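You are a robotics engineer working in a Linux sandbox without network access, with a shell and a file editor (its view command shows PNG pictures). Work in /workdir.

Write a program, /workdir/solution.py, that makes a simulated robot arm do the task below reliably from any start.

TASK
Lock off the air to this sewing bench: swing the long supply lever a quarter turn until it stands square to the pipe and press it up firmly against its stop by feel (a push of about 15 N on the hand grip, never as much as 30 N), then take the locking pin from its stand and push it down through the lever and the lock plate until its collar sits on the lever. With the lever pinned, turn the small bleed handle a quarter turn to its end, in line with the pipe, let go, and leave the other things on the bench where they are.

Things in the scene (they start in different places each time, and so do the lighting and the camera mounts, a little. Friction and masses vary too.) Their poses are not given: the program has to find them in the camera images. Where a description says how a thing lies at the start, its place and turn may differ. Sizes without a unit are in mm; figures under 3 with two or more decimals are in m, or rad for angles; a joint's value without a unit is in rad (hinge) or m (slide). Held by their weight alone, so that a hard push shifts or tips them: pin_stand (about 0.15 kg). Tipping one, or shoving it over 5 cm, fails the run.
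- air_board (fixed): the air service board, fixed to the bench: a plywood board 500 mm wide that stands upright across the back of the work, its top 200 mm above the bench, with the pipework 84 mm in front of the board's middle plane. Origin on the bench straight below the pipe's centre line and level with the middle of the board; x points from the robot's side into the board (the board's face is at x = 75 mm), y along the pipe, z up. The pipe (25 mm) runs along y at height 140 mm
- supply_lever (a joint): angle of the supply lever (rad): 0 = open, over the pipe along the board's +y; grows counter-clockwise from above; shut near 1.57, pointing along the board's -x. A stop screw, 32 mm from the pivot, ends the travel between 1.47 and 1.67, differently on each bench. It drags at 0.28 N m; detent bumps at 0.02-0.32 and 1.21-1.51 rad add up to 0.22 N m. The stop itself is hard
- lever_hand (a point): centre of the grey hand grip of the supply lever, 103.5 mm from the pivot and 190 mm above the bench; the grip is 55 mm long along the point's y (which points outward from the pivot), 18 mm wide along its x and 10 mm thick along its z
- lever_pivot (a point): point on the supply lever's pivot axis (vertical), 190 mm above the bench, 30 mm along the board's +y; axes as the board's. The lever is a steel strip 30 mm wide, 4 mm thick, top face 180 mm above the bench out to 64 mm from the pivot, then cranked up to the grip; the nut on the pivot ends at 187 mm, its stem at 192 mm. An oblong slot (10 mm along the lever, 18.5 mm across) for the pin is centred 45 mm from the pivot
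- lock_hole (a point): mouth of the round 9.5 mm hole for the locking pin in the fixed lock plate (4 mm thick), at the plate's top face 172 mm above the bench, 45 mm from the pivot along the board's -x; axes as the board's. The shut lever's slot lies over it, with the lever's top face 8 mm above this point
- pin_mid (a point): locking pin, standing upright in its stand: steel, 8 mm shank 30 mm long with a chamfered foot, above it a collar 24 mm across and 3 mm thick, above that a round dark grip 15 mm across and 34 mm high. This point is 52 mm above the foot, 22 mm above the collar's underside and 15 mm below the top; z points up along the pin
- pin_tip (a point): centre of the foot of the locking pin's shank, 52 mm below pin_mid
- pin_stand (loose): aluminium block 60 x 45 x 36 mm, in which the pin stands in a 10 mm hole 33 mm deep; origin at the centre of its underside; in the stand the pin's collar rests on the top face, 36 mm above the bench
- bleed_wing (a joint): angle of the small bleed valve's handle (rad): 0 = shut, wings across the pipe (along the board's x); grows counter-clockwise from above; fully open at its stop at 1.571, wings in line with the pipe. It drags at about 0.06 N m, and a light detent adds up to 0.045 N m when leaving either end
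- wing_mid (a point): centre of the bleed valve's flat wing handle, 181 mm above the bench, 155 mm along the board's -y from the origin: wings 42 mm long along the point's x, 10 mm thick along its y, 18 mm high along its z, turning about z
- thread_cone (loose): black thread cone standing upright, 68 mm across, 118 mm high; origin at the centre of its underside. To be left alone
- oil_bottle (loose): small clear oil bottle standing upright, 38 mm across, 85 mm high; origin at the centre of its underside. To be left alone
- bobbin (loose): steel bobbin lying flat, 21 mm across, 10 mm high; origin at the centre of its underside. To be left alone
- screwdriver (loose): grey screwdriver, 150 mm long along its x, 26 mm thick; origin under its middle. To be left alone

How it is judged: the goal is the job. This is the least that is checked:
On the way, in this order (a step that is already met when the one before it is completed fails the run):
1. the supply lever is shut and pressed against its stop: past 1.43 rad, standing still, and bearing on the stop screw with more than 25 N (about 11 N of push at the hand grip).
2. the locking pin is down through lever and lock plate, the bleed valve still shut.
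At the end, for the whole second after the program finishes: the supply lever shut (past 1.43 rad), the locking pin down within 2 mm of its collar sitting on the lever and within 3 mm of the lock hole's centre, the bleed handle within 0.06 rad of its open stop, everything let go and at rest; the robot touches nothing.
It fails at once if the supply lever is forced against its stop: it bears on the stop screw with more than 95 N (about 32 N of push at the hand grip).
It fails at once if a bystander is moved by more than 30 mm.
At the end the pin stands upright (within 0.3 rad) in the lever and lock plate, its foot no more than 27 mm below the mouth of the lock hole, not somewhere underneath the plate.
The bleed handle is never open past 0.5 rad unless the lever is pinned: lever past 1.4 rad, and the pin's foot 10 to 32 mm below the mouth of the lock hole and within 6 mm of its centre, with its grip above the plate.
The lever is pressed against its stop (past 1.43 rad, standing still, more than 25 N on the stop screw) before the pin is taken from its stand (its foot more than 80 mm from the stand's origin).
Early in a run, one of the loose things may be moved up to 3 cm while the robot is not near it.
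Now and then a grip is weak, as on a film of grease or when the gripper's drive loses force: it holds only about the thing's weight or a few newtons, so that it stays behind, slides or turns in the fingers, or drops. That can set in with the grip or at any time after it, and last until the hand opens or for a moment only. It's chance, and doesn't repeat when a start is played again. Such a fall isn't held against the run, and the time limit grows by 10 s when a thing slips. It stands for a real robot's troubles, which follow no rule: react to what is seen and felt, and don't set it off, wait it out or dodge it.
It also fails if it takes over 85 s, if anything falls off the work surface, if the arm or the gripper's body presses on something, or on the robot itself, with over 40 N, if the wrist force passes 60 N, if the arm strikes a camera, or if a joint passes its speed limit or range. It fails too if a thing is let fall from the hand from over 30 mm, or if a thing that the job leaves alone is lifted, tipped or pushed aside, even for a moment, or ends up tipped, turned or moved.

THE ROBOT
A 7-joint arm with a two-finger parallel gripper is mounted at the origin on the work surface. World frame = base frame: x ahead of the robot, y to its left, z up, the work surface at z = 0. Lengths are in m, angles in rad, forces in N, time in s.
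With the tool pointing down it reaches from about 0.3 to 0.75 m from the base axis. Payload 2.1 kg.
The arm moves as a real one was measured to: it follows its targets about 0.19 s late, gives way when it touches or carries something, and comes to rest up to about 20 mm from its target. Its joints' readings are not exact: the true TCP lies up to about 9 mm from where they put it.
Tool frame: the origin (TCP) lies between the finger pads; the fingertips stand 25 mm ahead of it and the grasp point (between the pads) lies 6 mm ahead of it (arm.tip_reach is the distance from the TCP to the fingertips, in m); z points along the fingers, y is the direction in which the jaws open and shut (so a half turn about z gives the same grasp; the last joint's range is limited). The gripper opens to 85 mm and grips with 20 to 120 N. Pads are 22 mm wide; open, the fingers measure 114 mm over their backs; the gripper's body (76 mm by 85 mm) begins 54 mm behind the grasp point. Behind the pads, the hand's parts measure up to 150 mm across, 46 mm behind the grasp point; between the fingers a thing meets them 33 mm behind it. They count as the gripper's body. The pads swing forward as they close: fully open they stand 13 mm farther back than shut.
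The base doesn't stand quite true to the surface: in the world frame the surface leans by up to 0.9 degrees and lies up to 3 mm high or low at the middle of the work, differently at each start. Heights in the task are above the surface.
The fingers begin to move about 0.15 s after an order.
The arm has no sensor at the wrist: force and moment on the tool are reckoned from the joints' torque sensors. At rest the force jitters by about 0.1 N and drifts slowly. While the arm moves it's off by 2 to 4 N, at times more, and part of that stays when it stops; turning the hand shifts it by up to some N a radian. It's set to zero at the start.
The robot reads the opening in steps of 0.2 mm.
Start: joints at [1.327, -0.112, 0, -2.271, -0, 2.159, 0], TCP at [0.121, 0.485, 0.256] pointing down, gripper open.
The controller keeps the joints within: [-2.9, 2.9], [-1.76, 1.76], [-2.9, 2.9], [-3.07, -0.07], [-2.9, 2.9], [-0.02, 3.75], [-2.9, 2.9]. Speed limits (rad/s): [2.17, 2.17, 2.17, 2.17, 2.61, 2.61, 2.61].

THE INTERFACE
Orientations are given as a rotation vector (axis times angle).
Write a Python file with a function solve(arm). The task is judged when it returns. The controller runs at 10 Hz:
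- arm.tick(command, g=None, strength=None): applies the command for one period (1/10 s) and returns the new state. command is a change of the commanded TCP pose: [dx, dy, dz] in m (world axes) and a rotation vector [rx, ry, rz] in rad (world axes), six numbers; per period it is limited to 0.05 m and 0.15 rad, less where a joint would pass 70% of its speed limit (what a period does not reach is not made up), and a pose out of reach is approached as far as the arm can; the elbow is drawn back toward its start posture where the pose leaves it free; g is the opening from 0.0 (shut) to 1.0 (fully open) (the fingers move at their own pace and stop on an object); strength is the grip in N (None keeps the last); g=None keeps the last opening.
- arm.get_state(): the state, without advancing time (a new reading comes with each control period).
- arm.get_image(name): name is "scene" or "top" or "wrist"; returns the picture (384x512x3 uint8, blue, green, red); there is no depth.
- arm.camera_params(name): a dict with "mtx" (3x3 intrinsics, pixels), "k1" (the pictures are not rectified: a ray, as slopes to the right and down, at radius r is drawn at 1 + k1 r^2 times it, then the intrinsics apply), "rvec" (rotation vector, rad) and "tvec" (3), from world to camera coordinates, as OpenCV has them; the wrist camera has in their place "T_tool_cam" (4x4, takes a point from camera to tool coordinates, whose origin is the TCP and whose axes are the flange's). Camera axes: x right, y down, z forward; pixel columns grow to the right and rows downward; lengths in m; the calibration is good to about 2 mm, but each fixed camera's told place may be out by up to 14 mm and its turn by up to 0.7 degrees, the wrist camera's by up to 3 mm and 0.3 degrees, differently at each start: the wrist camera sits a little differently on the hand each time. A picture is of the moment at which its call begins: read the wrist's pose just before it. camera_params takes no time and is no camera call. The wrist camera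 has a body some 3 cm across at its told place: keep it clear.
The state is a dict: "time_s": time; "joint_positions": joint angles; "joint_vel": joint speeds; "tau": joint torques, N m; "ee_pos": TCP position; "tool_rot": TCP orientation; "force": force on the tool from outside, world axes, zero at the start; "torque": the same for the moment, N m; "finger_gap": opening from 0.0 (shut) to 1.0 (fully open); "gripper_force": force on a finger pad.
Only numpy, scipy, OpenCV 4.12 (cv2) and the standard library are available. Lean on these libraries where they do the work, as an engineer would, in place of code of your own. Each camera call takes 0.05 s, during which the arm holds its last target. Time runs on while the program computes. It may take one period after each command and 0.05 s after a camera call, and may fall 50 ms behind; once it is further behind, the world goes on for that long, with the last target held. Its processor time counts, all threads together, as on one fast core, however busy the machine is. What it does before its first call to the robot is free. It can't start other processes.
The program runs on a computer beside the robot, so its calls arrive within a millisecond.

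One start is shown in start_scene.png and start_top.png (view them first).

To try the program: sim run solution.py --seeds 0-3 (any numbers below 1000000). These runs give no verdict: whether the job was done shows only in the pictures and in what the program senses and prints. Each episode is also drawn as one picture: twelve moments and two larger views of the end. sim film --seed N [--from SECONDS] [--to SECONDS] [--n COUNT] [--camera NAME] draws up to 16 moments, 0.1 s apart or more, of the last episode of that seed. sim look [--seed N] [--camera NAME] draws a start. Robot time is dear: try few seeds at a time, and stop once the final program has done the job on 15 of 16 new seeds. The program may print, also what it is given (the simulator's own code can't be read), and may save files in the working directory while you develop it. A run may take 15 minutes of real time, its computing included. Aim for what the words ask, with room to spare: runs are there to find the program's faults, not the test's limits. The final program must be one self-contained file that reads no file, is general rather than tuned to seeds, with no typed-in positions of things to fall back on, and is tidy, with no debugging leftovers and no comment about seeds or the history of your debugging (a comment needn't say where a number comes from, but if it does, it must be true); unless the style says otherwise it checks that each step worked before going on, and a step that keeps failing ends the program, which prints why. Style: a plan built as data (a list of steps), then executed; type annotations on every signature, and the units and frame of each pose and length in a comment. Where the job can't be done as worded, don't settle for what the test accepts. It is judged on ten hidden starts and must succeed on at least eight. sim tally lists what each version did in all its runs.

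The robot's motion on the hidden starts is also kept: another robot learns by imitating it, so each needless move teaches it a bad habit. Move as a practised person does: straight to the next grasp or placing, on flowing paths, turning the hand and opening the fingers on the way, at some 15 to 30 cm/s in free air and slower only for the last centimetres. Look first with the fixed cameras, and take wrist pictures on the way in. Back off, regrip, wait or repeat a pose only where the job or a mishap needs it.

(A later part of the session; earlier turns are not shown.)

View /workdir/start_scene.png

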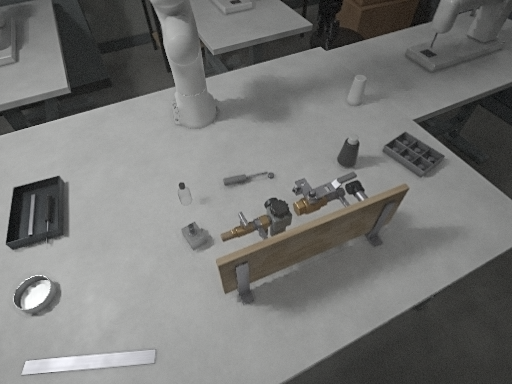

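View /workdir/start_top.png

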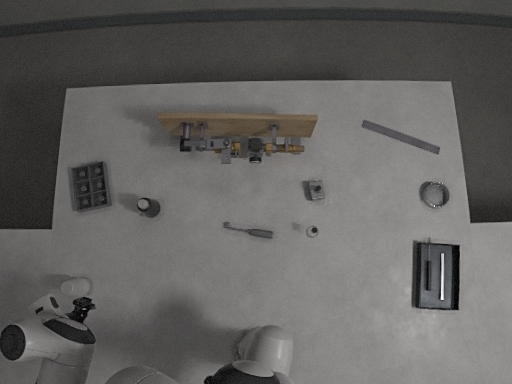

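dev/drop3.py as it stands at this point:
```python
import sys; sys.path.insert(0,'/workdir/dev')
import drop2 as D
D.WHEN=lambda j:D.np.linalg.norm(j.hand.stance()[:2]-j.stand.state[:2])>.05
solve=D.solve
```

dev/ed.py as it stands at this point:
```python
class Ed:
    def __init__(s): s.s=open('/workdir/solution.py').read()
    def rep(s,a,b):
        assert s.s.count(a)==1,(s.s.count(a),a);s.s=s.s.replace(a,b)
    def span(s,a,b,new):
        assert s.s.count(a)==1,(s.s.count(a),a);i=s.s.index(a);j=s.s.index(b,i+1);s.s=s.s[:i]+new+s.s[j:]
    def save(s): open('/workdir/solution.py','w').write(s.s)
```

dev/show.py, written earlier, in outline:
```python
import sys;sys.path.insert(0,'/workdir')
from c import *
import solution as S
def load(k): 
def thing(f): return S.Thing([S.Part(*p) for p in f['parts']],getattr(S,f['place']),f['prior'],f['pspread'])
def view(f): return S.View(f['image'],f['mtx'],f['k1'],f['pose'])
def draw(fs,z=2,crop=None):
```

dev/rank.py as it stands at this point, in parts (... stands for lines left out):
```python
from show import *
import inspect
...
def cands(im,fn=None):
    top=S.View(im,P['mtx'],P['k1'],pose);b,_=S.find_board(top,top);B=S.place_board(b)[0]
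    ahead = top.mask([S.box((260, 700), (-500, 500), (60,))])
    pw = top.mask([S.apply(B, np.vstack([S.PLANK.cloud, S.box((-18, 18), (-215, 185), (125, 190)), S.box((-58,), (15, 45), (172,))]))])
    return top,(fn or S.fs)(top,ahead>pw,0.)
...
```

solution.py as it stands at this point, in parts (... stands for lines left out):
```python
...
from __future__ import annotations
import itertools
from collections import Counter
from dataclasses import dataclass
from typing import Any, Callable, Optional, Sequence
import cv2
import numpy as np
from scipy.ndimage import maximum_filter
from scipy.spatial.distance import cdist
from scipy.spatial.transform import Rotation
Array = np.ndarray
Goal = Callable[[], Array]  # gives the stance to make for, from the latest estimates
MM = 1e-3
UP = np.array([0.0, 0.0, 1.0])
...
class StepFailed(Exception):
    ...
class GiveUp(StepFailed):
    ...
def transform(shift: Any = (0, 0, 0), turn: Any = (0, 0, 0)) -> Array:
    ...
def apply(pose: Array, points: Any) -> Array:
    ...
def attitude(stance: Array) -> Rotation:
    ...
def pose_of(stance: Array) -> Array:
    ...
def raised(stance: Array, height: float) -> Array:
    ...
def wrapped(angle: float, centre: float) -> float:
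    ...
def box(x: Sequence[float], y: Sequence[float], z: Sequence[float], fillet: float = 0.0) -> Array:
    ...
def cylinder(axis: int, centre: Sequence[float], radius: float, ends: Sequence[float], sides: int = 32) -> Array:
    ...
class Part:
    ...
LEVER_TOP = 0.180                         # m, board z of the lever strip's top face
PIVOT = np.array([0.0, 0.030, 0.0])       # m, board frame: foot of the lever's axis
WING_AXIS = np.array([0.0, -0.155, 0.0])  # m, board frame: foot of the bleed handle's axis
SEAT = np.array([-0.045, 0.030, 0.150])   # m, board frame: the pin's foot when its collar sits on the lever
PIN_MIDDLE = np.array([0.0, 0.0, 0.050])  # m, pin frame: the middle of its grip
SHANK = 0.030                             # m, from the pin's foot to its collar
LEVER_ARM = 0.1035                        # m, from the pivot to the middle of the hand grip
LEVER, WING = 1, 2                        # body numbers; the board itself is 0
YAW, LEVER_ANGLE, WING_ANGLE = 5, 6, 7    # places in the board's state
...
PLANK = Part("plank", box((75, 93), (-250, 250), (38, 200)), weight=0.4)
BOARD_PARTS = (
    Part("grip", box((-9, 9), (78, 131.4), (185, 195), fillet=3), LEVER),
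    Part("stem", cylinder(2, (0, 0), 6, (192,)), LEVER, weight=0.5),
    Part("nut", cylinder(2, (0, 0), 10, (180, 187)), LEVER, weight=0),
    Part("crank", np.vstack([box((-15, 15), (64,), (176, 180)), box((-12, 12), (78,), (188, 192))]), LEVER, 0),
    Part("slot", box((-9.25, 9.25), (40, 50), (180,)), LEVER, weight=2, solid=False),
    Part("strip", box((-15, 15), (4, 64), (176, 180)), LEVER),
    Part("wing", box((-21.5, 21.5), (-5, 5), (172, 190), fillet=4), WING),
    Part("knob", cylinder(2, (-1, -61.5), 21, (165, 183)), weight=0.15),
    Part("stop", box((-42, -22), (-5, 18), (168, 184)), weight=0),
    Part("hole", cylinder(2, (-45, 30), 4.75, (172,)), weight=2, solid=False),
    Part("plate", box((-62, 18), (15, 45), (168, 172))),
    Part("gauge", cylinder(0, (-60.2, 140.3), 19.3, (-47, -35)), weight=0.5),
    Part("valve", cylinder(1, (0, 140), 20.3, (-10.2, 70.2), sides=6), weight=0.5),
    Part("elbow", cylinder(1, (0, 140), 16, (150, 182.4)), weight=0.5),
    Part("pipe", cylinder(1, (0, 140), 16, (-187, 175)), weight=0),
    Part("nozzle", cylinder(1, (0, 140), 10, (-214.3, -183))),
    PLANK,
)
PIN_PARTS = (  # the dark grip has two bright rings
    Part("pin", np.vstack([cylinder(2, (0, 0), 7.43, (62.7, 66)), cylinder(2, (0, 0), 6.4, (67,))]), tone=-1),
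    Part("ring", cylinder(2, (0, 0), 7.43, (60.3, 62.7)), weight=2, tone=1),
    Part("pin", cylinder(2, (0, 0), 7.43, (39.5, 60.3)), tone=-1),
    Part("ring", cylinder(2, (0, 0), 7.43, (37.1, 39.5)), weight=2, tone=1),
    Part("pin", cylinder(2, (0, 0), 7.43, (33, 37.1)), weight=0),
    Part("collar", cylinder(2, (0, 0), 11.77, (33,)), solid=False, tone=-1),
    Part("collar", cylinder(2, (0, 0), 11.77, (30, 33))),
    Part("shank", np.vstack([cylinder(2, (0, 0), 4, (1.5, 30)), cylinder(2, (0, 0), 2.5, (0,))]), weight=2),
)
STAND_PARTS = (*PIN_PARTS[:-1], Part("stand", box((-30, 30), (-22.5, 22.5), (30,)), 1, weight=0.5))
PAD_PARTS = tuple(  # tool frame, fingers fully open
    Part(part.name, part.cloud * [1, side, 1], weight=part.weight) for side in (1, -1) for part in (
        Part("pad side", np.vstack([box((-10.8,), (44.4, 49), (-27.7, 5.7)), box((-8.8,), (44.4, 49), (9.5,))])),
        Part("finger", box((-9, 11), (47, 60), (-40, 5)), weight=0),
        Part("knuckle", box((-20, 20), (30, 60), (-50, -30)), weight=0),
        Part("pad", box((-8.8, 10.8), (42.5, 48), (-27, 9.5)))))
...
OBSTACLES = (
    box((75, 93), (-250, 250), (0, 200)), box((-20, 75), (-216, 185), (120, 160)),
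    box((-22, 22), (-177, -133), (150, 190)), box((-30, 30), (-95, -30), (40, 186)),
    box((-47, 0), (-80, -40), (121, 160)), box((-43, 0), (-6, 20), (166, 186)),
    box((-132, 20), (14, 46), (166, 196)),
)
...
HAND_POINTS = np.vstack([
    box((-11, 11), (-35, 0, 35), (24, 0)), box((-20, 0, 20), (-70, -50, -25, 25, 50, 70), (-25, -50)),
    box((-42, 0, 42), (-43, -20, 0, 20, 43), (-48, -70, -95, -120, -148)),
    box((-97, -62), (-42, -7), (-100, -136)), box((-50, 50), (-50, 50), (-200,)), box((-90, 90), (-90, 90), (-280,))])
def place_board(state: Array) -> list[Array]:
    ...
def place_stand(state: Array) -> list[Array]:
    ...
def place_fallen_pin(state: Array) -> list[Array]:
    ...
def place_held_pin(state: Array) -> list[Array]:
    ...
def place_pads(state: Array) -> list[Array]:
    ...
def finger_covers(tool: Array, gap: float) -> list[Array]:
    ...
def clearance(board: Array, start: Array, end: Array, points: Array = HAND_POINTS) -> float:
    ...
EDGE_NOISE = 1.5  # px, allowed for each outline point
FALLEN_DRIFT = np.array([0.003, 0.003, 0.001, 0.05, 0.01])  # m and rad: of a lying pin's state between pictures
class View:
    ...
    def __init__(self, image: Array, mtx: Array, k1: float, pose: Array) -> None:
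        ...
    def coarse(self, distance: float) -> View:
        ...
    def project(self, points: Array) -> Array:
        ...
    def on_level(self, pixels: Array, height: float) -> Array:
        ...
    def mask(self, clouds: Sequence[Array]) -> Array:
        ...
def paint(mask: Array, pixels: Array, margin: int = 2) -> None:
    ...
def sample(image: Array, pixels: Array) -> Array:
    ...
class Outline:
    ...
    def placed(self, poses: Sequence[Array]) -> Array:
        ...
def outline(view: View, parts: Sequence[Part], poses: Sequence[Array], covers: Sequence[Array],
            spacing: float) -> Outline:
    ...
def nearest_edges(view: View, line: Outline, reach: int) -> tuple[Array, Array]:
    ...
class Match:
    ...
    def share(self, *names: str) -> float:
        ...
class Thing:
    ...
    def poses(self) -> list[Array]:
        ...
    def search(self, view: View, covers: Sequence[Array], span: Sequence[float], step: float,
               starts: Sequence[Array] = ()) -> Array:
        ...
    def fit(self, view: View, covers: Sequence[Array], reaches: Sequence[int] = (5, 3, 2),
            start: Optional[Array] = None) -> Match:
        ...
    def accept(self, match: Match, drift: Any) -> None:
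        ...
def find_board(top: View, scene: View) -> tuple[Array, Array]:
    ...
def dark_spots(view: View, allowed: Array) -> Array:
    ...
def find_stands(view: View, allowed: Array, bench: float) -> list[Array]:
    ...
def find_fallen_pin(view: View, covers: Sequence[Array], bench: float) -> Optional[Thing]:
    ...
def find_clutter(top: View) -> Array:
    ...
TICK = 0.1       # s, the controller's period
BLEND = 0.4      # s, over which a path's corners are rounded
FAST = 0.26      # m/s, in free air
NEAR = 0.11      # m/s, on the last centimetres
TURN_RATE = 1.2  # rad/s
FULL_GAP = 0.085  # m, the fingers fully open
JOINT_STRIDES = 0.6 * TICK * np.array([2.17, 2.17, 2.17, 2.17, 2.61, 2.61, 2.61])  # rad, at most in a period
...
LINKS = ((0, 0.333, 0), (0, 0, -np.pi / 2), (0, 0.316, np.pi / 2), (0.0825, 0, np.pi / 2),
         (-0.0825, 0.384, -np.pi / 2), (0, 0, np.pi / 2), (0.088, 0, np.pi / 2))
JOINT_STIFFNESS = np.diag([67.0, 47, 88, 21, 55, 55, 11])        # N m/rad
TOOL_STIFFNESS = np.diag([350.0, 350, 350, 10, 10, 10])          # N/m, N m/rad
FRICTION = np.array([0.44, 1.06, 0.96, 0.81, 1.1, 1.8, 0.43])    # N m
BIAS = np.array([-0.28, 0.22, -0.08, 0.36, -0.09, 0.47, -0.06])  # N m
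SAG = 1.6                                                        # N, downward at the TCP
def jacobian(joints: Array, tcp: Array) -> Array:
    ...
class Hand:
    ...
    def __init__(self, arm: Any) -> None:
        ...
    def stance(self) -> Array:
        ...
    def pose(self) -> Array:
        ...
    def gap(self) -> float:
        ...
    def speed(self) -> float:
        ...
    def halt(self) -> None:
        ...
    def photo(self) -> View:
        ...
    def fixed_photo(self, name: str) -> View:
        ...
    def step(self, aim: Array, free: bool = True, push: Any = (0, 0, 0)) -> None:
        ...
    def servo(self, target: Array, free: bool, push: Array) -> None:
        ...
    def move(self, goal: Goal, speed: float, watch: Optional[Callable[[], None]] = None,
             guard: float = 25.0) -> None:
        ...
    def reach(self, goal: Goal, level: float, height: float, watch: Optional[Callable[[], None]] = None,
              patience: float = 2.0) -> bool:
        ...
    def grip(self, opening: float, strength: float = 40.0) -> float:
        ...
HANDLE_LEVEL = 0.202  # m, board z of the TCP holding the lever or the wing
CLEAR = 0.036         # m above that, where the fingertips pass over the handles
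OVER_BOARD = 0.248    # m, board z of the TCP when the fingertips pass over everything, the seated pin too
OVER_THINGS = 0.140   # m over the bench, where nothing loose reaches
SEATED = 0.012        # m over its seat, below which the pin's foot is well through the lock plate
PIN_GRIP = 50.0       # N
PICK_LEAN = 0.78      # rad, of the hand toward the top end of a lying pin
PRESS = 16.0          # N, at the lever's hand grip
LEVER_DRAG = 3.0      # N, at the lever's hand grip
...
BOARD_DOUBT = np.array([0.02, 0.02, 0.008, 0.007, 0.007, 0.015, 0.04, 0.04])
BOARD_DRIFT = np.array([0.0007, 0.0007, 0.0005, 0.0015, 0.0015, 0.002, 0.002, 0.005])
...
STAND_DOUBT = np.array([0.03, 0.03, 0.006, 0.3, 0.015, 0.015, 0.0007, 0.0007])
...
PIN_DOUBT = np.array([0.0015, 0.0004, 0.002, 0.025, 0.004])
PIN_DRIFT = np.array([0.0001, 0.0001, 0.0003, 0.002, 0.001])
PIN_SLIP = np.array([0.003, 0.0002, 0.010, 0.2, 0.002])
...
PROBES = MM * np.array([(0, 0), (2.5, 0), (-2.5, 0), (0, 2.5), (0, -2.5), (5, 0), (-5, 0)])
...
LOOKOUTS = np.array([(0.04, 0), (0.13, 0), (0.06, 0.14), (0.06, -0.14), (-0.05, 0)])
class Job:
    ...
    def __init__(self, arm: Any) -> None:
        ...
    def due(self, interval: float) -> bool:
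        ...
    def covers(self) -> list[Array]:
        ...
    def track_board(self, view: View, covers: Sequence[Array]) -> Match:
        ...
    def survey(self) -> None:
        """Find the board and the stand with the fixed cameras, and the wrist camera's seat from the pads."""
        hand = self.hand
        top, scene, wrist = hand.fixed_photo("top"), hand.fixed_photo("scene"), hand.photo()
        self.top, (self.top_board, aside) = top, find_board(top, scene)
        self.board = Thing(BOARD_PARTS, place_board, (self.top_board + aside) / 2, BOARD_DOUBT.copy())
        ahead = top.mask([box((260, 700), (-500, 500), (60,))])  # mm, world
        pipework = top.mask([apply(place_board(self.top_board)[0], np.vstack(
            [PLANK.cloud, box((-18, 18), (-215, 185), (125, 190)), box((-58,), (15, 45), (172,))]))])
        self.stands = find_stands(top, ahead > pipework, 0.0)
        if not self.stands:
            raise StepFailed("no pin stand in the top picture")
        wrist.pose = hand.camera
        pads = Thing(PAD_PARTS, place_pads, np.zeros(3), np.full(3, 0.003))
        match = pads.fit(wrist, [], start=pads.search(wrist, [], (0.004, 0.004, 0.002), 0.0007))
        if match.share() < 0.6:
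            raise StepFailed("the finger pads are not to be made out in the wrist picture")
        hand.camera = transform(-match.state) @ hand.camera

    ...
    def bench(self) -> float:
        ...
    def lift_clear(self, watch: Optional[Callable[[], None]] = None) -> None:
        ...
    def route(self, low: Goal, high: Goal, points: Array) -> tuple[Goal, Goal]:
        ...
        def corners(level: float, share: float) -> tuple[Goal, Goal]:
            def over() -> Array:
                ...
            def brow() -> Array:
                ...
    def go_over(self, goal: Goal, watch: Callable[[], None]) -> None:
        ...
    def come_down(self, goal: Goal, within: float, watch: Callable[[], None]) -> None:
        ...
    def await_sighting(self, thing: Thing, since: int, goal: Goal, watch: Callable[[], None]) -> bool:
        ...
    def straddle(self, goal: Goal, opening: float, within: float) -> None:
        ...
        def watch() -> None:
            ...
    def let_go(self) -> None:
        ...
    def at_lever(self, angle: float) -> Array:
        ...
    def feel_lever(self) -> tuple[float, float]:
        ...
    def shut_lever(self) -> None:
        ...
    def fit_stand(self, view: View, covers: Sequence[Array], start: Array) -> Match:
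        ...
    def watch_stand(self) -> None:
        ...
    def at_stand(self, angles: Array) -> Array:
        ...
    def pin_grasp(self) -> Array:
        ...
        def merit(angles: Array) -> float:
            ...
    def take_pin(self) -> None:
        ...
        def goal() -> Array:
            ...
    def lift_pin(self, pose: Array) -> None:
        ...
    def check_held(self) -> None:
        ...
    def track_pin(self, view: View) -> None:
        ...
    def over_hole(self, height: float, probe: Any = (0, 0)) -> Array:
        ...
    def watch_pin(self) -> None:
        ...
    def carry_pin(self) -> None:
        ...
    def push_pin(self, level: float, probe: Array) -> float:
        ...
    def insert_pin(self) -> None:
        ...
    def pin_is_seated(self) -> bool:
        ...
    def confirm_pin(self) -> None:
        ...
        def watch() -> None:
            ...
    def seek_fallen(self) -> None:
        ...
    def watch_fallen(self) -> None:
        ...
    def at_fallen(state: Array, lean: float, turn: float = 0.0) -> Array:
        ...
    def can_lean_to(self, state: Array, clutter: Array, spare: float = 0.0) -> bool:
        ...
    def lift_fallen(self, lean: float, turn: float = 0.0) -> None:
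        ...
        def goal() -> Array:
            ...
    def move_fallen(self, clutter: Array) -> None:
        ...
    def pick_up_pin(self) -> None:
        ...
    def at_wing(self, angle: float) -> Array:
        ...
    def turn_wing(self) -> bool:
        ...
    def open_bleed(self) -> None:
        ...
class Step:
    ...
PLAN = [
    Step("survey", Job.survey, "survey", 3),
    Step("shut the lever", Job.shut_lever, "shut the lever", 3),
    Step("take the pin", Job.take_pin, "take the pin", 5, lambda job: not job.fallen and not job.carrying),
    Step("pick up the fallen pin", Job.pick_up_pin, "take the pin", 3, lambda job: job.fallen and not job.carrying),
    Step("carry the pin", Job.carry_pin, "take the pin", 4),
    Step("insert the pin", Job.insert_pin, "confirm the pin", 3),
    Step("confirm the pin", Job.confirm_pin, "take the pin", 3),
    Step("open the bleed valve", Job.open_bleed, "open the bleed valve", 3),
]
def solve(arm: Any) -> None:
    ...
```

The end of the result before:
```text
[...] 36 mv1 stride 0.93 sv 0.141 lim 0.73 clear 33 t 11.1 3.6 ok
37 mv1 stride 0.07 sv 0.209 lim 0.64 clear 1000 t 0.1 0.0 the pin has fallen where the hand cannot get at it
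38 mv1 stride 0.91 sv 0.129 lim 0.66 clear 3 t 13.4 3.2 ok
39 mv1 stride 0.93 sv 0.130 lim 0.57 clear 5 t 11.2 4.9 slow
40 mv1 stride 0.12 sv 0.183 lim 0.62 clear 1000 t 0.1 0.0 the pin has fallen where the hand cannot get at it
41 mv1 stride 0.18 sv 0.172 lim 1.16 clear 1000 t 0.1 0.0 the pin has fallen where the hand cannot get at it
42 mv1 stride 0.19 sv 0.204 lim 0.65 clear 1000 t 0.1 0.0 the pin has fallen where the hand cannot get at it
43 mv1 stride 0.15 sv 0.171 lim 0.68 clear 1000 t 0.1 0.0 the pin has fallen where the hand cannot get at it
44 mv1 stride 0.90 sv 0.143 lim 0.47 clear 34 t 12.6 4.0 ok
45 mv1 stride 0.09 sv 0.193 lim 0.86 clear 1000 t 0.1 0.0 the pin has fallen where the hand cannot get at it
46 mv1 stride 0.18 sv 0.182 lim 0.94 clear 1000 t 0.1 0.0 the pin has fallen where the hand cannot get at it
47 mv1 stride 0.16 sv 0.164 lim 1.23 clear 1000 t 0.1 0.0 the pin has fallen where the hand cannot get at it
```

```bash
cd /workdir; sim run dev/drop3.py --seeds 98; sim run solution.py --seeds 2000-2003
```

```text
seed 98: ran (19.97 s, 0.77 s of it while the program computed)
  peaks (forces smoothed over 0.04 s; joint_speed as a share of its limit): {'wrist_N': 20.58, 'joint_speed': 0.52}
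  printed:
    lever pressed against its stop at 1.61 rad with 17 N
    carry the pin: the pin has slipped from the fingers
    pick up the fallen pin: the pin has fallen where the hand cannot get at it
    giving up at the step 'pick up the fallen pin'
    /workdir/data/r_22457012.pkl
seed 98 drawn, picture: /workdir/pics/film_34_98.png
1 run
seed 2000: ran (24.8 s)
  peaks (forces smoothed over 0.04 s; joint_speed as a share of its limit): {'wrist_N': 17.25, 'joint_speed': 0.53}
  printed:
    lever pressed against its stop at 1.63 rad with 18 N
    pin seated
    bleed handle at 1.58 rad, its stop felt
seed 2001: ran (24.7 s)
  peaks (forces smoothed over 0.04 s; joint_speed as a share of its limit): {'wrist_N': 18.74, 'joint_speed': 0.53}
  printed:
    lever pressed against its stop at 1.61 rad with 17 N
    take the pin: the pin is not where it was sought
    take the pin: the pin is not where it was sought
    take the pin: the pin is not where it was sought
    take the pin: the pin is not where it was sought
    take the pin: the pin is not where it was sought
    giving up at the step 'take the pin'
seed 2002: ran (25.75 s)
  peaks (forces smoothed over 0.04 s; joint_speed as a share of its limit): {'wrist_N': 18.65, 'joint_speed': 0.51}
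  printed:
    lever pressed against its stop at 1.64 rad with 16 N
    pin seated
    bleed handle at 1.56 rad, its stop felt
seed 2003: ran (26.0 s)
  peaks (forces smoothed over 0.04 s; joint_speed as a share of its limit): {'wrist_N': 16.13, 'joint_speed': 0.55}
  printed:
    lever pressed against its stop at 1.65 rad with 16 N
    pin seated
    bleed handle at 1.55 rad, its stop felt
seed 2000 drawn, picture: /workdir/pics/film_38_2000.png
seed 2001 drawn, picture: /workdir/pics/film_38_2001.png
seed 2002 drawn, picture: /workdir/pics/film_38_2002.png
seed 2003 drawn, picture: /workdir/pics/film_38_2003.png
4 run
```

View /workdir/pics/film_38_2001.png

```bash
cd /workdir; sim film --seed 2001 --from 9 --to 16.5 --n 16 --camera wrist; f=$(sim look --seed 2001 --camera top | sed 's/picture: //'); cp $f data/t/193.png; cd dev; OMP_NUM_THREADS=1 python3 - <<'E'
from rank import *
im=cv2.imread('../data/t/193.png');top,C=cands(im);z=cv2.resize(cv2.convertScaleAbs(im,alpha=1.3),None,fx=2,fy=2)
for i,c in enumerate(C[:6]):
    print(i,c[:7].round(4));p=(top.project(c[5:8])*2).astype(int);cv2.putText(z,str(i),(p[0]+10,p[1]-10),0,.6,(0,0,255),2)
mont([z],1)
E
```

View /tmp/a.png

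View /workdir/pics/part_5_2001.png

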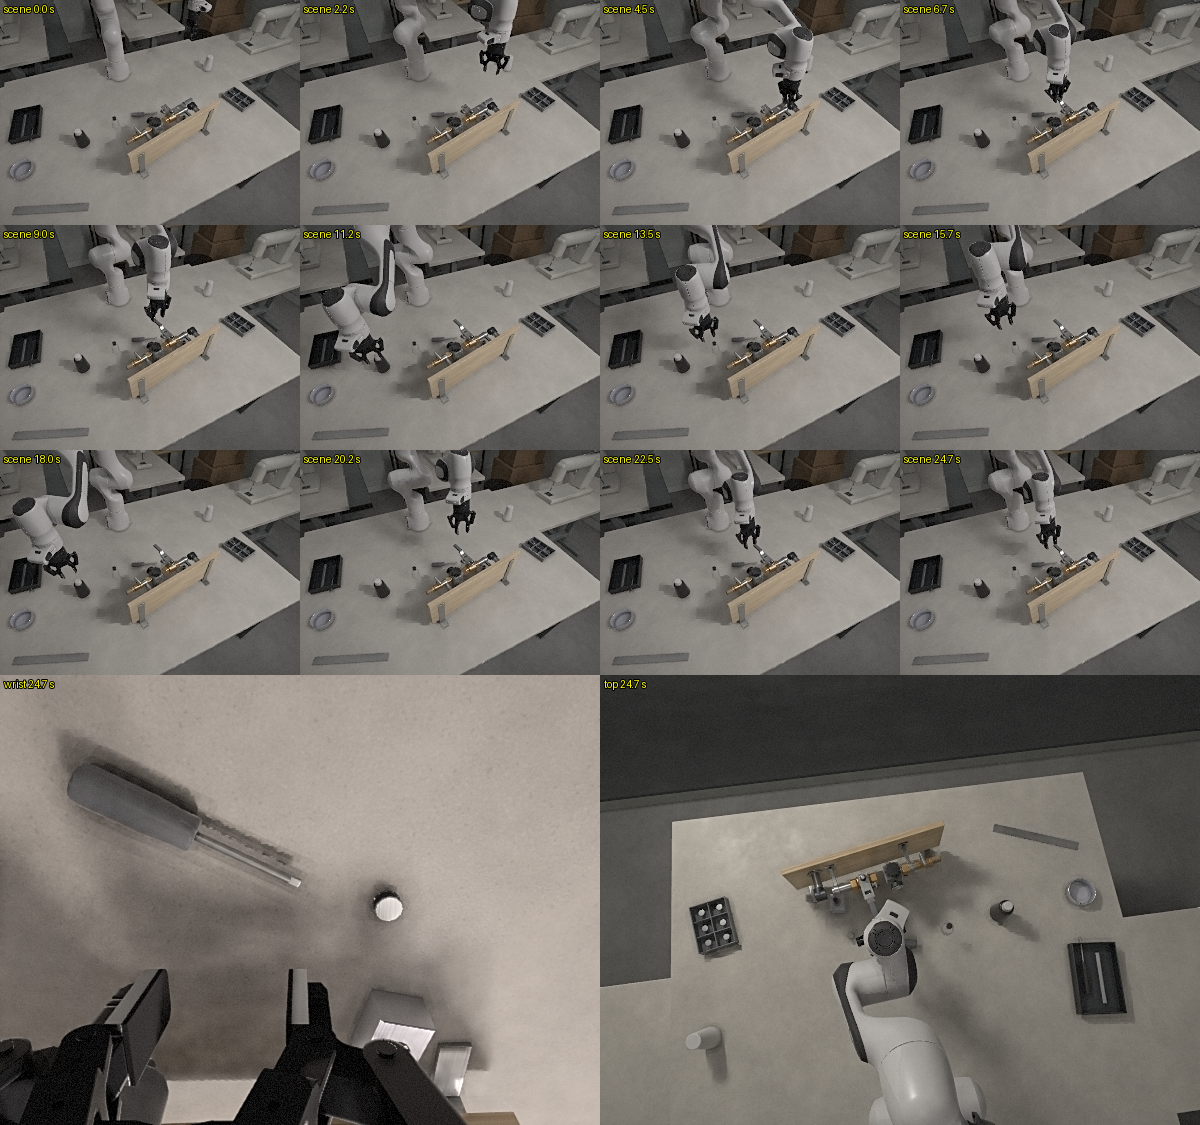

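```text
picture: /workdir/pics/part_5_2001.png
0 [ 0.0006  0.039   0.7379  0.6146  0.1979  0.5157 -0.345 ]
1 [ 0.0004  0.0179  0.7992  0.1386  0.1327  0.4465 -0.1598]
2 [0.0003 0.0215 0.3391 0.2021 0.2596 0.4223 0.1381]
3 [ 0.0001  0.0303  0.7131  0.7892  0.5087  0.4844 -0.3537]
4 [0.0001 0.0171 0.2285 0.1788 0.2179 0.417  0.0602]
5 [ 0.0001  0.0366  0.194   0.3592  0.3696  0.3957 -0.0064]
```

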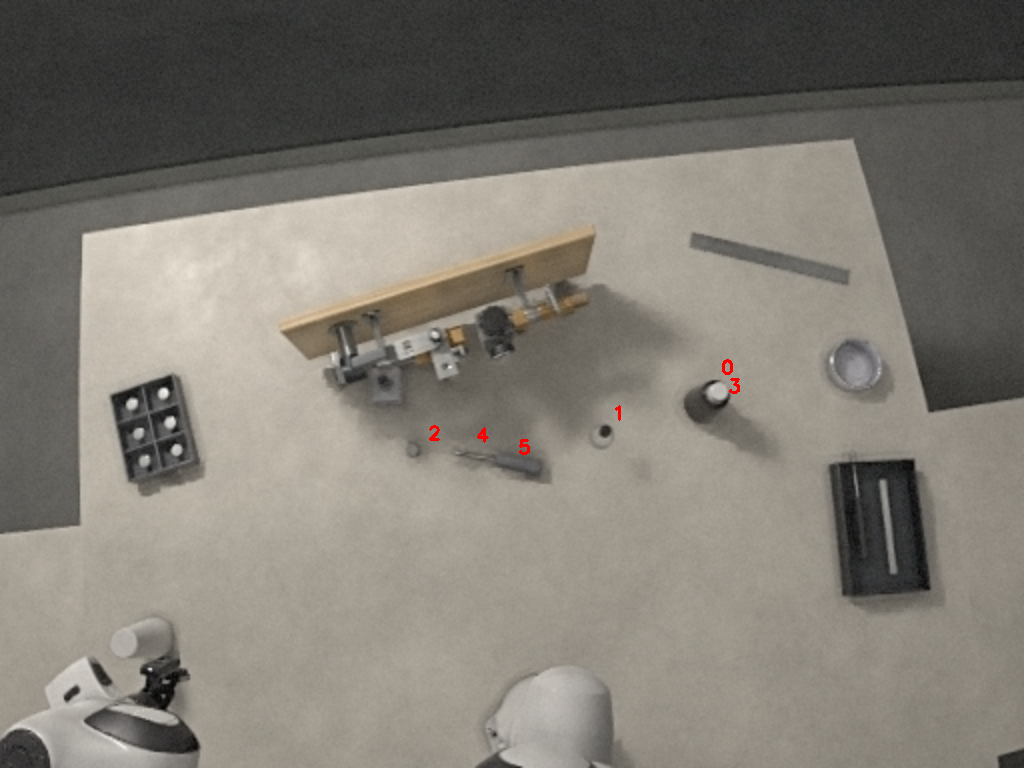

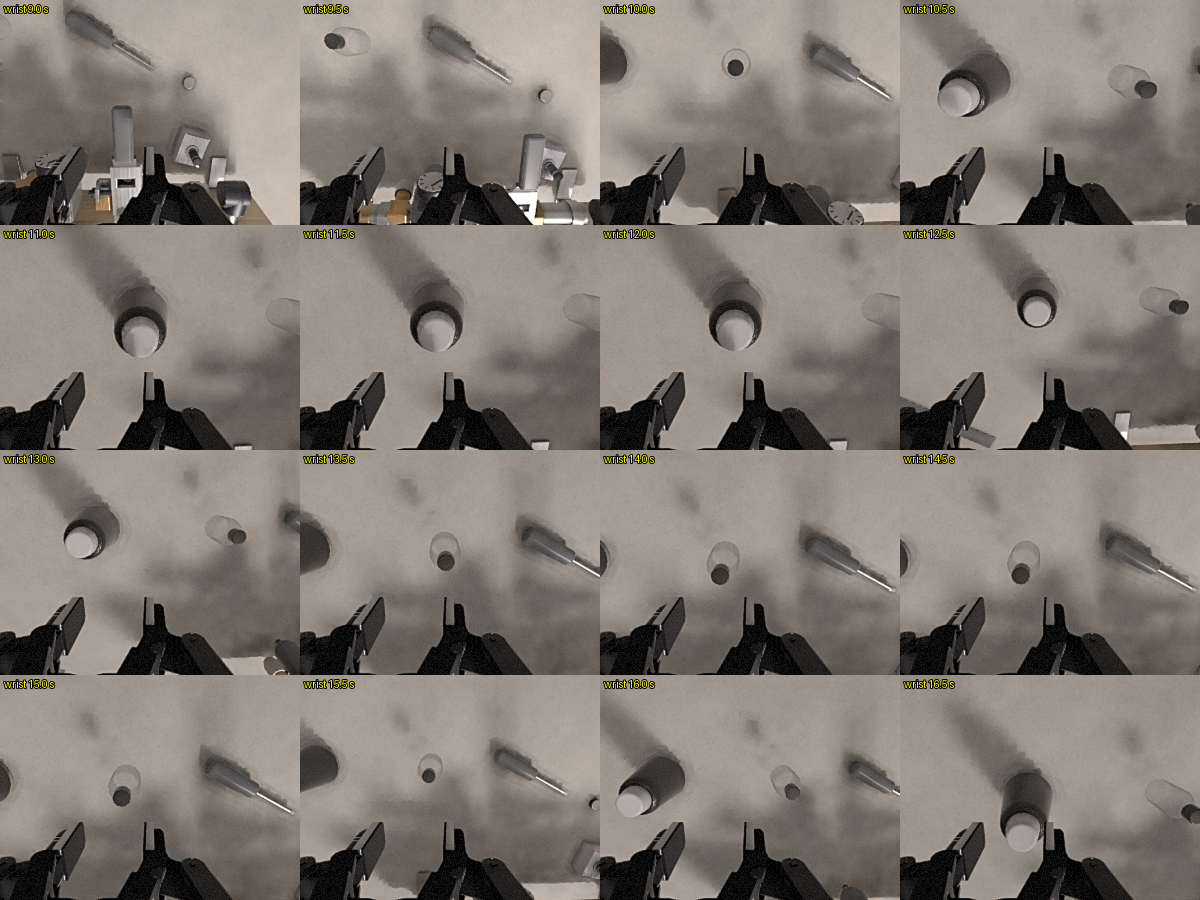

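```bash
cd /workdir/dev; OMP_NUM_THREADS=1 python3 - <<'E'
from rank import *
from solution import *
im=cv2.imread('../data/t/193.png');top,C=cands(im);b,_=S.find_board(top,top);B=S.place_board(b)[0]
pw = top.mask([S.apply(B, np.vstack([S.PLANK.cloud, S.box((-18, 18), (-215, 185), (125, 190)), S.box((-58,), (15, 45), (172,))]))])
circle=cylinder(2,(0,0),1,(0,),sides=16)
for c,r in dark_spots(top,np.ones_like(pw)):
    if abs(c-192)<8 and abs(r-191)<8:
        ce=top.on_level([c,r],.062)[0]-.026*UP;near,rim,far=sample(top.light,top.project(ce+np.multiply.outer((18,26,70),circle)))
        print(c,r,'masked',pw[r,c],apply(np.linalg.inv(B),ce).round(3),top.light[r,c],near.round(2),far.round(2))
z=cv2.convertScaleAbs(im,alpha=1.6);cs,_=cv2.findContours(pw,0,1);cv2.drawContours(z,cs,-1,(0,0,255),1);mont([cv2.resize(z[130:230,130:310],None,fx=6,fy=6,interpolation=cv2.INTER_CUBIC)],1)
CC=dict(pickle.load(open('cands.pkl','rb')));TR={29:1,104:1,181:1,185:1,192:2};o=[]
for s in range(193):
    t=CC[s][TR.get(s,0)];top=S.View(cv2.imread(f'../data/t/{s}.png'),P['mtx'],P['k1'],pose);b,_=S.find_board(top,top);B=S.place_board(b)[0]
    j=Job.__new__(Job);j.board=Thing([],place_board,b,0);j.stand=Thing([],place_stand,t[5:],0);a=j.pin_grasp()
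    o.append((clearance(B,j.at_stand(a),raised(j.at_stand(a),.14))*1e3,s,*apply(np.linalg.inv(B),t[5:8])[:2]*1e3,*t[5:7]*1e3,(a[0]-b[5])*100,a[1]*100,t[4]*100))
o=np.array(sorted(o));print(o[:24].round().astype(int));print(o[:,4].min(),o[:,4].max(),np.sort(abs(o[:,5]))[[0,1,2,3,-1]],o[:,8].max())
E
```

View /tmp/a.png

```text
191 190 masked 1 [-0.006  0.134  0.036] 4.0367074 [4.52 4.46 4.44 4.51 4.57 4.62 4.65 4.72 4.75 4.7  4.67 4.65 4.63 4.64 4.64 4.65] [4.9  5.   4.72 4.65 4.45 4.81 4.96 4.84 4.78 4.71 4.67 4.68 4.6  4.42 4.91 5.06]
[[  -4   29  -67  -77  452 -195    0  -20   36]
 [   1  187  -47 -164  535 -294    0  -20   19]
 [   2  131  -45  137  562  178    0  -20   32]
 [   4   47  -46 -219  579 -209   30  -20   10]
 [   8   46  -57 -157  501 -187    0  -20   20]
 [  11   72  -55 -228  392 -224    0  -20   19]
 [  13  111  -58  241  387  178    0    0   25]
 [  17   25   60 -323  526 -266   30    0    1]
 [  17  101  -45 -246  558 -285   60  -20   18]
 [  17   94   38 -311  532 -203    0    0   22]
 [  17   37  -22  255  436  326  -30  -20    6]
 [  17   63  -61  194  434  344    0  -20   26]
 [  18  157  -13  273  541  362    0    0   30]
 [  19   35  -49  233  544  286  -60  -10   29]
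 [  19  158  -17 -294  518 -280   60    0   18]
 [  20   86   13  288  493  182    0    0   28]
 [  20  164  -63  157  500  244    0  -20   15]
 [  20   34  -25  254  492  293  -30  -20    9]
 [  20  150  -47 -267  573 -196   60  -10    8]
 [  20   60  -18  275  432  233    0    0    7]
 [  21  140   37 -306  551 -309   60    0   23]
 [  22   68  -73 -260  495 -248   30    0    2]
 [  23  165  -87 -206  476 -322    0    0    4]
 [  23  132  -59  212  446  230  -30  -20    0]]
309.2347577115009 623.3831365409396 [177.1241 178.1032 178.4259 182.1926 476.7467] 48.78406524658203
```

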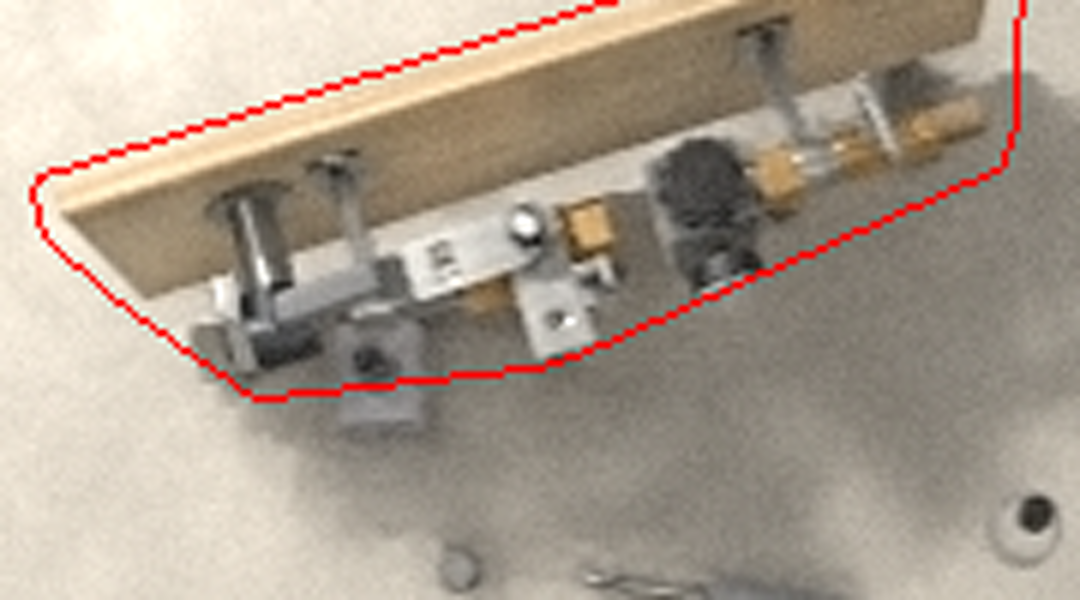

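```bash
cd /workdir/dev; export OMP_NUM_THREADS=1; python3 - <<'E'
from ed import Ed
e=Ed()
e.span("        pipework = top.mask(","        self.stands = find_stands",'''        behind = np.vstack([PLANK.cloud, box((-14,), (-215, 185), (135, 190))])  # mm, board: from the pipe back
        jutting = [part.cloud for part in BOARD_PARTS if part.name in ("plate", "stop", "gauge", "knob")]
        pipework = top.mask([apply(place_board(self.top_board)[0], cloud) for cloud in (behind, *jutting)])
''')
e.save()
s=open('rank.py').read();i=s.index("    pw = ");j=s.index("    return top,")
s=s[:i]+'''    behind = np.vstack([S.PLANK.cloud, S.box((-14,), (-215, 185), (135, 190))]);jut=[p.cloud for p in S.BOARD_PARTS if p.name in ("plate", "stop", "gauge", "knob")]
    pw = top.mask([S.apply(B,c) for c in (behind,*jut)])
'''+s[j:];open('rank.py','w').write(s)
E
python3 - <<'E'
from rank import *
import multiprocessing as mp
C=dict(pickle.load(open('cands.pkl','rb')));TR={29:1,104:1,181:1,185:1,192:2}
def one(s):
    top,c=cands(cv2.imread(f'../data/t/{s}.png'));t=C[s][TR.get(s,0)][5:7] if s<193 else top.on_level([191,190],.062)[0,:2];r=[np.linalg.norm(x[5:7]-t)<.02 for x in c]
    if True not in r:return s,-1,0,0
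    r=r.index(True);o=[x[0] for x in c if np.linalg.norm(x[5:7]-t)>.02];return s,r,c[r][0]*1e3,c[r][0]/max(o+[1e-9])
R=np.array(mp.get_context('fork').Pool(4).map(one,range(194)));print(R[np.argsort(R[:,3])][:10].round(2));print(R[-1])
E
cd ..; sim run dev/run.py --seeds 2001; cd dev; python3 show.py -1 f 8.5 14 | cut -c1-140; python3 show.py -1 t 8.5 14 | cut -c1-140
```

```text
[[155.     1.     1.2    0.71]
 [181.     0.     1.31   1.31]
 [191.     0.     1.58   1.38]
 [114.     0.     1.79   1.6 ]
 [192.     0.     0.33   1.76]
 [185.     0.     0.78   1.89]
 [ 57.     0.     1.35   1.97]
 [172.     0.     1.42   2.01]
 [109.     0.     1.21   2.03]
 [ 69.     0.     2.     2.11]]
[193.       0.       1.958    3.2374]
seed 2001: stopped at 13.03 s: the force at the wrist passed 60 N (13.03 s)
  peaks (forces smoothed over 0.04 s; joint_speed as a share of its limit): {'wrist_N': 60.24, 'joint_speed': 0.53}
  printed:
    lever pressed against its stop at 1.61 rad with 17 N
    /workdir/data/r_22471293.pkl
seed 2001 drawn, picture: /workdir/pics/film_39_2001.png
1 run
9.20 stand [578.3 183.4  56.4  95.4 -20.2 -20.6   0.   -0. ] 0.69 110 [1.91 1.1  4.09]
9.20 stand [578.  183.2  56.9 -66.3 -19.1 -19.   -0.2   0.1] 0.81 110 [1.69 0.97 3.57]
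9.45 stand [578.4 184.6  57.3 -66.9 -17.5 -17.8  -0.3   0. ] 0.81 119 [1.16 0.47 2.76]
9.70 stand [579.  185.7  55.8 -67.3 -18.4 -17.   -0.4   0. ] 0.83 135 [0.92 0.3  2.53]
9.95 stand [578.4 185.6  55.3 -66.7 -21.  -17.4  -0.2   0. ] 0.86 156 [0.59 0.23 1.6 ]
10.20 stand [577.8 185.6  54.7 -68.5 -21.1 -16.3  -0.2   0.1] 0.82 157 [0.51 0.22 1.41]
10.45 stand [577.8 185.7  54.5 -68.9 -21.3 -15.9  -0.2   0.1] 0.84 160 [0.38 0.19 1.02]
10.70 stand [577.8 185.8  54.5 -69.  -22.  -15.7  -0.2   0.1] 0.87 160 [0.33 0.19 0.86]
10.95 stand [577.8 185.8  54.5 -69.1 -22.1 -15.6  -0.2   0.1] 0.89 158 [0.31 0.19 0.8 ]
11.20 stand [577.8 185.8  54.5 -69.1 -22.2 -15.   -0.2   0.1] 0.87 160 [0.31 0.19 0.77]
11.45 stand [577.8 185.8  54.5 -69.7 -22.1 -15.2  -0.2   0.1] 0.85 159 [0.3  0.18 0.76]
11.70 stand [577.7 185.9  54.5 -69.5 -22.3 -15.4  -0.2   0.1] 0.82 160 [0.3  0.18 0.75]
11.95 stand [577.7 185.9  54.4 -69.7 -22.6 -15.8  -0.2   0. ] 0.80 159 [0.3  0.18 0.76]
12.20 stand [577.7 185.9  54.5 -69.6 -22.9 -16.   -0.2   0. ] 0.81 160 [0.3  0.18 0.74]
12.45 stand [577.7 185.9  54.5 -69.6 -23.1 -16.2  -0.2   0. ] 0.88 161 [0.29 0.18 0.74]
12.70 stand [577.7 185.9  54.5 -69.4 -23.2 -16.2  -0.2   0. ] 0.84 158 [0.3  0.19 0.75]
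12.95 stand [577.6 185.9  54.5 -70.  -23.5 -16.2  -0.2   0. ] 0.84 161 [0.3  0.18 0.74]
8.50 take_p [501.8  63.1 198.8] [ 0.217 -0.003  0.007] [-0.2 -1.7 11.6 -0.6] [ 5.2 -0.7 -0.2] 0.68 g44.9 0 p0.0
8.60 take_p [502.3  63.3 202.2] [ 0.217 -0.003  0.008] [-0.7 -1.9 20.2 -0.9] [ 5.9  0.1 -0.9] 0.78 g44.9 0 p0.0
8.70 take_p [502.7  63.5 209.8] [ 0.218 -0.001  0.008] [-1.1 -2.1 25.  -1.4] [ 5.1 -0.6 -1. ] 0.67 g44.9 0 p0.0
8.80 take_p [503.2  63.6 221.4] [ 0.219 -0.     0.009] [ 1.9  3.3 22.  -3.8] [ 5.8  0.5 -0.6] 0.75 g44.9 0 p0.0
8.90 take_p [504.4  65.7 234.6] [ 0.218 -0.003  0.009] [ 5.5  8.8 13.3 -5.3] [ 5.4 -0.8  1.5] 0.74 g44.9 0 p0.0
9.00 take_p [507.2  71.5 245.2] [ 0.216 -0.006  0.008] [10.8 15.9  1.5 -7.3] [ 6.6 -0.5  0.6] 0.81 g44.9 0 p0.0
9.10 take_p [511.4  80.  251.1] [ 0.211 -0.011  0.006] [18.1 25.8 -7.7 -7.3] [ 6.  -1.   0.9] 0.87 g44.9 0 p0.0
9.20 take_p [517.5  91.3 252.3] [ 0.203 -0.016  0.005] [ 23.3  32.5 -13.7  -5. ] [ 5.  -2.   0.3] 0.72 g44.9 0 p0.0
9.35 take_p [528.9 114.8 246.9] [ 0.195 -0.013  0.005] [ 31.8  40.7 -18.   -6.5] [5.4 0.4 0.7] 0.75 g44.9 0 p0.0
9.45 take_p [539.  132.7 241.3] [ 0.188 -0.013  0.007] [ 30.9  37.6 -21.4  -3.6] [ 4.7 -0.1  0.8] 0.65 g44.9 0 p0.0
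9.60 take_p [556.2 162.9 229.1] [ 0.185 -0.011  0.003] [ 21.8  20.5 -30.3  -4.4] [6.1 1.1 1.5] 0.73 g44.9 0 p0.0
9.70 take_p [565.  177.  216.9] [ 0.184 -0.01   0.001] [ 13.    6.6 -34.   -3. ] [7.4 0.3 1.9] 0.91 g44.9 0 p0.0
9.85 take_p [572.2 185.5 190.3] [ 0.18  -0.007  0.003] [  6.1  -1.4 -37.1   1.2] [6.1 0.3 0.7] 0.77 g44.9 0 p0.0
9.95 take_p [574.8 186.1 177.7] [ 0.183 -0.004  0.004] [  3.8  -1.5 -40.4  -1.9] [-1.9 -6.   4.6] 0.82 g44.9 1 p0.0
10.10 take_p [577.3 186.1 177.3] [ 0.186 -0.018  0.003] [  1.3  -0.8 -61.1  -5.4] [-2.4 -2.4 18.6] 1.09 g44.9 7 p0.0
10.20 take_p [577.1 186.  176.9] [ 0.186 -0.02   0.003] [  1.4  -0.6 -66.5  -5.6] [-6.7 -2.6 37.8] 1.13 g44.9 19 p0.0
10.35 take_p [577.  186.  176.8] [ 0.186 -0.023  0.003] [  1.1  -0.4 -70.7  -5.7] [-8.1 -3.3 41.5] 1.18 g44.9 20 p0.0
10.45 take_p [577.  186.1 176.7] [ 0.186 -0.024  0.003] [  1.1  -0.5 -70.8  -5.8] [-8.6 -3.9 43.2] 1.20 g44.9 21 p0.0
10.60 take_p [576.9 186.1 176.7] [ 0.187 -0.026  0.004] [  0.9  -0.4 -71.   -5.8] [-7.9 -3.9 43.9] 1.26 g44.9 21 p0.0
10.70 take_p [576.9 186.1 176.7] [ 0.187 -0.026  0.004] [  0.9  -0.4 -71.1  -5.8] [-7.9 -4.1 44.2] 1.25 g44.9 21 p0.0
10.85 take_p [576.9 186.1 176.7] [ 0.186 -0.027  0.003] [  0.9  -0.3 -71.2  -5.7] [-8.  -4.  44.6] 1.25 g44.9 22 p0.0
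10.95 take_p [576.9 186.1 176.7] [ 0.186 -0.027  0.003] [  1.   -0.3 -71.2  -5.3] [-8.4 -4.  44.5] 1.22 g44.9 22 p0.0
11.10 take_p [576.8 186.1 176.7] [ 0.185 -0.028  0.002] [  1.   -0.3 -71.2  -4.3] [-8.4 -4.3 44.9] 1.25 g44.9 22 p0.0
11.20 take_p [576.8 186.1 176.7] [ 0.184 -0.028  0.002] [  1.   -0.3 -71.3  -3.7] [-8.4 -4.3 44.7] 1.27 g44.9 22 p0.0
11.35 take_p [576.7 186.1 176.7] [ 0.184 -0.029  0.002] [  1.   -0.4 -71.3  -3.4] [-8.6 -4.3 45.2] 1.24 g44.9 22 p0.0
11.45 take_p [576.7 186.1 176.8] [ 0.184 -0.029  0.001] [  1.   -0.4 -71.3  -2.9] [-8.7 -4.1 45.6] 1.24 g44.9 22 p0.0
11.60 take_p [576.7 186.1 176.8] [ 0.183 -0.03   0.001] [  1.1  -0.4 -71.3  -1.9] [-8.6 -3.9 46. ] 1.27 g44.9 22 p0.0
11.70 take_p [576.7 186.1 176.8] [ 0.182 -0.03   0.001] [  1.1  -0.3 -71.3  -1.6] [-8.5 -3.8 46. ] 1.30 g44.9 22 p0.0
11.85 take_p [576.6 186.2 176.8] [ 0.182 -0.032  0.001] [  1.1  -0.3 -71.3  -1.7] [-9.4 -3.8 46. ] 1.21 g44.9 22 p0.0
11.95 take_p [576.6 186.2 176.8] [ 0.182 -0.032  0.001] [  1.1  -0.3 -71.3  -1.7] [-9.5 -3.9 46.3] 1.23 g44.9 22 p0.0
12.10 take_p [576.6 186.1 176.8] [ 0.182 -0.032  0.001] [  1.   -0.2 -71.3  -1.6] [-9.7 -3.5 46.6] 1.22 g44.9 23 p0.0
12.20 take_p [576.6 186.1 176.7] [ 0.182 -0.033  0.001] [  1.1  -0.2 -71.3  -1.7] [-9.9 -3.3 46.7] 1.22 g44.9 23 p0.0
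12.35 take_p [576.6 186.1 176.7] [ 0.182 -0.034  0.001] [  1.1  -0.2 -71.3  -1.7] [-10.2  -3.4  46.7] 1.17 g44.9 23 p0.0
12.45 take_p [576.6 186.1 176.7] [ 0.182 -0.035  0.001] [  1.1  -0.2 -71.3  -1.7] [-10.2  -3.4  46.8] 1.16 g44.9 23 p0.0
12.60 take_p [576.6 186.1 176.7] [ 0.182 -0.035  0.001] [  1.1  -0.2 -71.3  -1.7] [-10.3  -3.3  46.5] 1.19 g44.9 23 p0.0
12.70 take_p [576.6 186.1 176.7] [ 0.182 -0.036  0.001] [  1.1  -0.2 -74.   -1.8] [-10.5  -3.6  46.9] 1.20 g44.9 23 p0.0
12.85 take_p [576.5 186.1 176.7] [ 0.183 -0.037  0.001] [  1.2  -0.2 -84.2  -1.8] [-11.3  -4.4  49.7] 1.27 g44.9 24 p0.0
12.95 take_p [576.5 186.2 176.5] [ 0.183 -0.038  0.001] [  1.2  -0.3 -92.8  -2. ] [-13.3  -5.7  55.3] 1.36 g45.1 27 p0.0
```

```bash
cd /workdir/dev; export OMP_NUM_THREADS=1; cat fake2.py; python3 - <<'E'
from show import *
from solution import *
d=load('1293');b=[f for f in d['fits'] if f['place']=='place_board'][-1]['state'];st=d['fits'][-1]['state'];B=place_board(b)[0]
print(b.round(4),apply(np.linalg.inv(B),st[:3]).round(4))
for pos in((-7,137),(-25,137),(10,170),(-20,-160),(-7,-200),(-45,-77)):
    print(pos);p=apply(B,np.r_[np.array(pos)*1e-3,.056])
    for lean in(0,.2,.4,.6,.8,.9,1.0,1.1):
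        r=[]
        for turn in(-1.2,-.9,-.6,-.3,0,.3,.6,.9,1.2):
            s=np.r_[p,b[5]+turn,-lean,0];s[:3]-=attitude(s).apply([.025*min(lean,.2),0,.016]);r.append(clearance(B,s,raised(s,.036))*1e3)
        print('  ',lean,np.round(r).astype(int))
E
```

```text
from dyn3 import *
XS=[np.load(f) for f in sorted(glob.glob('/workdir/dev/xs_*.npy'))]
class Fake:
    def __init__(s,seed,q):
        r=s.r=np.random.default_rng(seed);x=XS[seed%len(XS)].copy();x[6:13]*=r.uniform(.85,1.15,7);x[27]*=r.uniform(.8,1.2);x[13:20]+=r.normal(0,.05,7)
        s.X=x[None];s.q=np.array([q]);s.qc=s.q[0].copy();s.v=s.q*0;s.fr=s.q*0;s.t=0;s.h=[(-1,s.qc)]*3;s.p,R,_=fk(s.qc,L);s.R=Rot.from_matrix(R);s.late=0;s.log=[]
    def camera_params(s,n):return dict(T_tool_cam=np.eye(4))
    def get_state(s):
        p,R,J=fk(s.q[0],L)
        return dict(time_s=s.t,joint_positions=s.q[0].copy(),joint_vel=s.v[0]+s.r.normal(0,.003,7),ee_pos=p,tool_rot=Rot.from_matrix(R).as_rotvec(),force=np.zeros(3),torque=np.zeros(3),finger_gap=1,gripper_force=0)
    def tick(s,c,g=None,strength=None):
        s.p=s.p+c[:3];s.R=Rot.from_rotvec(c[3:])*s.R;s.qc=ik(s.qc,s.p,s.R,.072);s.h=s.h[1:]+[(s.t+s.late,s.qc)]
        J=fk(s.q[0],L)[2];K,D,M,b=mats(s.X,J,mass(s.q[0]));dt=.0125;Ai=np.linalg.inv(M+dt*D+dt*dt*K)
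        for k in range(12 if s.late else 8):
            s.t+=dt;cc=s.h[0][1]
            for j in(1,2):cc=cc+(s.h[j][1]-s.h[j-1][1])*min(max((s.t-s.h[j][0]-s.X[0,5])/s.X[0,35]+.5,0),1)
            s.q,s.v=step(s.q,s.v,s.fr,cc[None],K,M,Ai,b,s.X[:,6:13],dt)
        s.late=0
        return s.get_state()
[ 0.6055  0.0535  0.1804 -0.0207 -0.0207  0.1807  0.0243 -0.    ] [-0.0057  0.1383  0.0575]
(-7, 137)
   0 [-20 -19 -20 -20 -20 -20 -20 -20 -20]
   0.2 [-20 -19 -19 -20 -20 -20 -20 -20 -20]
   0.4 [-19 -19 -20 -20 -20 -20 -20 -20 -20]
   0.6 [-20 -20 -20 -15  -9 -19 -19 -20 -20]
   0.8 [-18 -18 -12  -4   5 -10 -19 -19 -19]
   0.9 [-18 -13 -10  -1   9  -7 -18 -19 -19]
   1.0 [-11  -9  -7   4  12  -5 -15 -19 -20]
   1.1 [ -5  -5  -4   7  14  -2 -11 -18 -19]
(-25, 137)
   0 [-20 -19 -20 -20 -20 -20 -20 -20 -20]
   0.2 [-19 -19 -19 -19 -20 -20 -20 -20 -20]
   0.4 [-19 -19 -20 -12  -6 -18 -19 -19 -19]
   0.6 [-20 -19 -12  -4   9  -7 -16 -19 -20]
   0.8 [-16  -8  -3   8  16   1 -15 -19 -19]
   0.9 [-10  -2   2  12  18   5 -10 -18 -19]
   1.0 [ -7   1   6  14  20   8 -14 -18 -19]
   1.1 [ -5   3   8  15  21   9 -11 -13 -18]
(10, 170)
   0 [-19 -19 -20 -20 -20 -20 -20 -20 -20]
   0.2 [-19 -19 -20 -20 -20 -20 -20 -20 -20]
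   0.4 [-19 -19 -19 -19 -19 -19 -20 -20 -20]
   0.6 [-12 -13 -15 -20 -20 -19 -20 -20 -20]
   0.8 [ -6  -3  -6 -11 -11 -19 -19 -19 -20]
   0.9 [  0   1  -2  -6  -8 -18 -20 -20 -20]
   1.0 [  2   5   2   1  -5 -12 -19 -19 -20]
   1.1 [  4   7   6   5  -1  -6 -18 -18 -19]
(-20, -160)
   0 [-20 -19 -20 -20 -20 -20 -20 -20 -20]
   0.2 [-20 -20 -20 -20 -19 -20 -20 -20 -19]
   0.4 [-21 -19 -20 -20 -13 -16 -19 -19 -19]
   0.6 [-20 -23 -19 -12  -1  -9 -15 -19 -19]
   0.8 [-22 -26 -13  -7   8   2  -7 -12 -19]
   0.9 [-22 -24 -15  -8  12   6  -3  -7 -13]
   1.0 [-22 -23 -13  -7  12   9   2  -4  -8]
   1.1 [-23 -26 -14  -3  12  13   4  -2  -6]
(-7, -200)
   0 [-20 -19 -20 -20 -20 -20 -20 -20 -20]
   0.2 [-20 -20 -20 -20 -18 -19 -19 -19 -19]
   0.4 [-19 -20 -20 -20 -20 -17 -19 -20 -18]
   0.6 [-20 -20 -20 -19 -11  -9 -10 -10  -9]
   0.8 [-20 -20 -20 -13   3   5   2   1   4]
   0.9 [-20 -20 -19 -11   9  11   8   7  11]
   1.0 [-21 -18 -15  -9  12  14  14  14  14]
   1.1 [-20 -20 -11  -6  14  15  15  16  16]
(-45, -77)
   0 [-28 -23 -20 -23 -29 -27 -24 -28 -20]
   0.2 [-27 -28 -27 -15 -18 -13 -20 -20 -23]
   0.4 [-28 -26 -19 -17 -13  -6 -14 -19 -19]
   0.6 [-25 -19 -13  -5   2   2  -7 -16 -19]
   0.8 [-21 -19 -14  -5   4   5   0  -9 -19]
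   0.9 [-21 -19 -14  -5   4   5   3  -7 -18]
   1.0 [-21 -19 -14  -5   4   5   5  -5 -18]
   1.1 [-21 -19 -14  -5   5   5   5  -4 -14]
```

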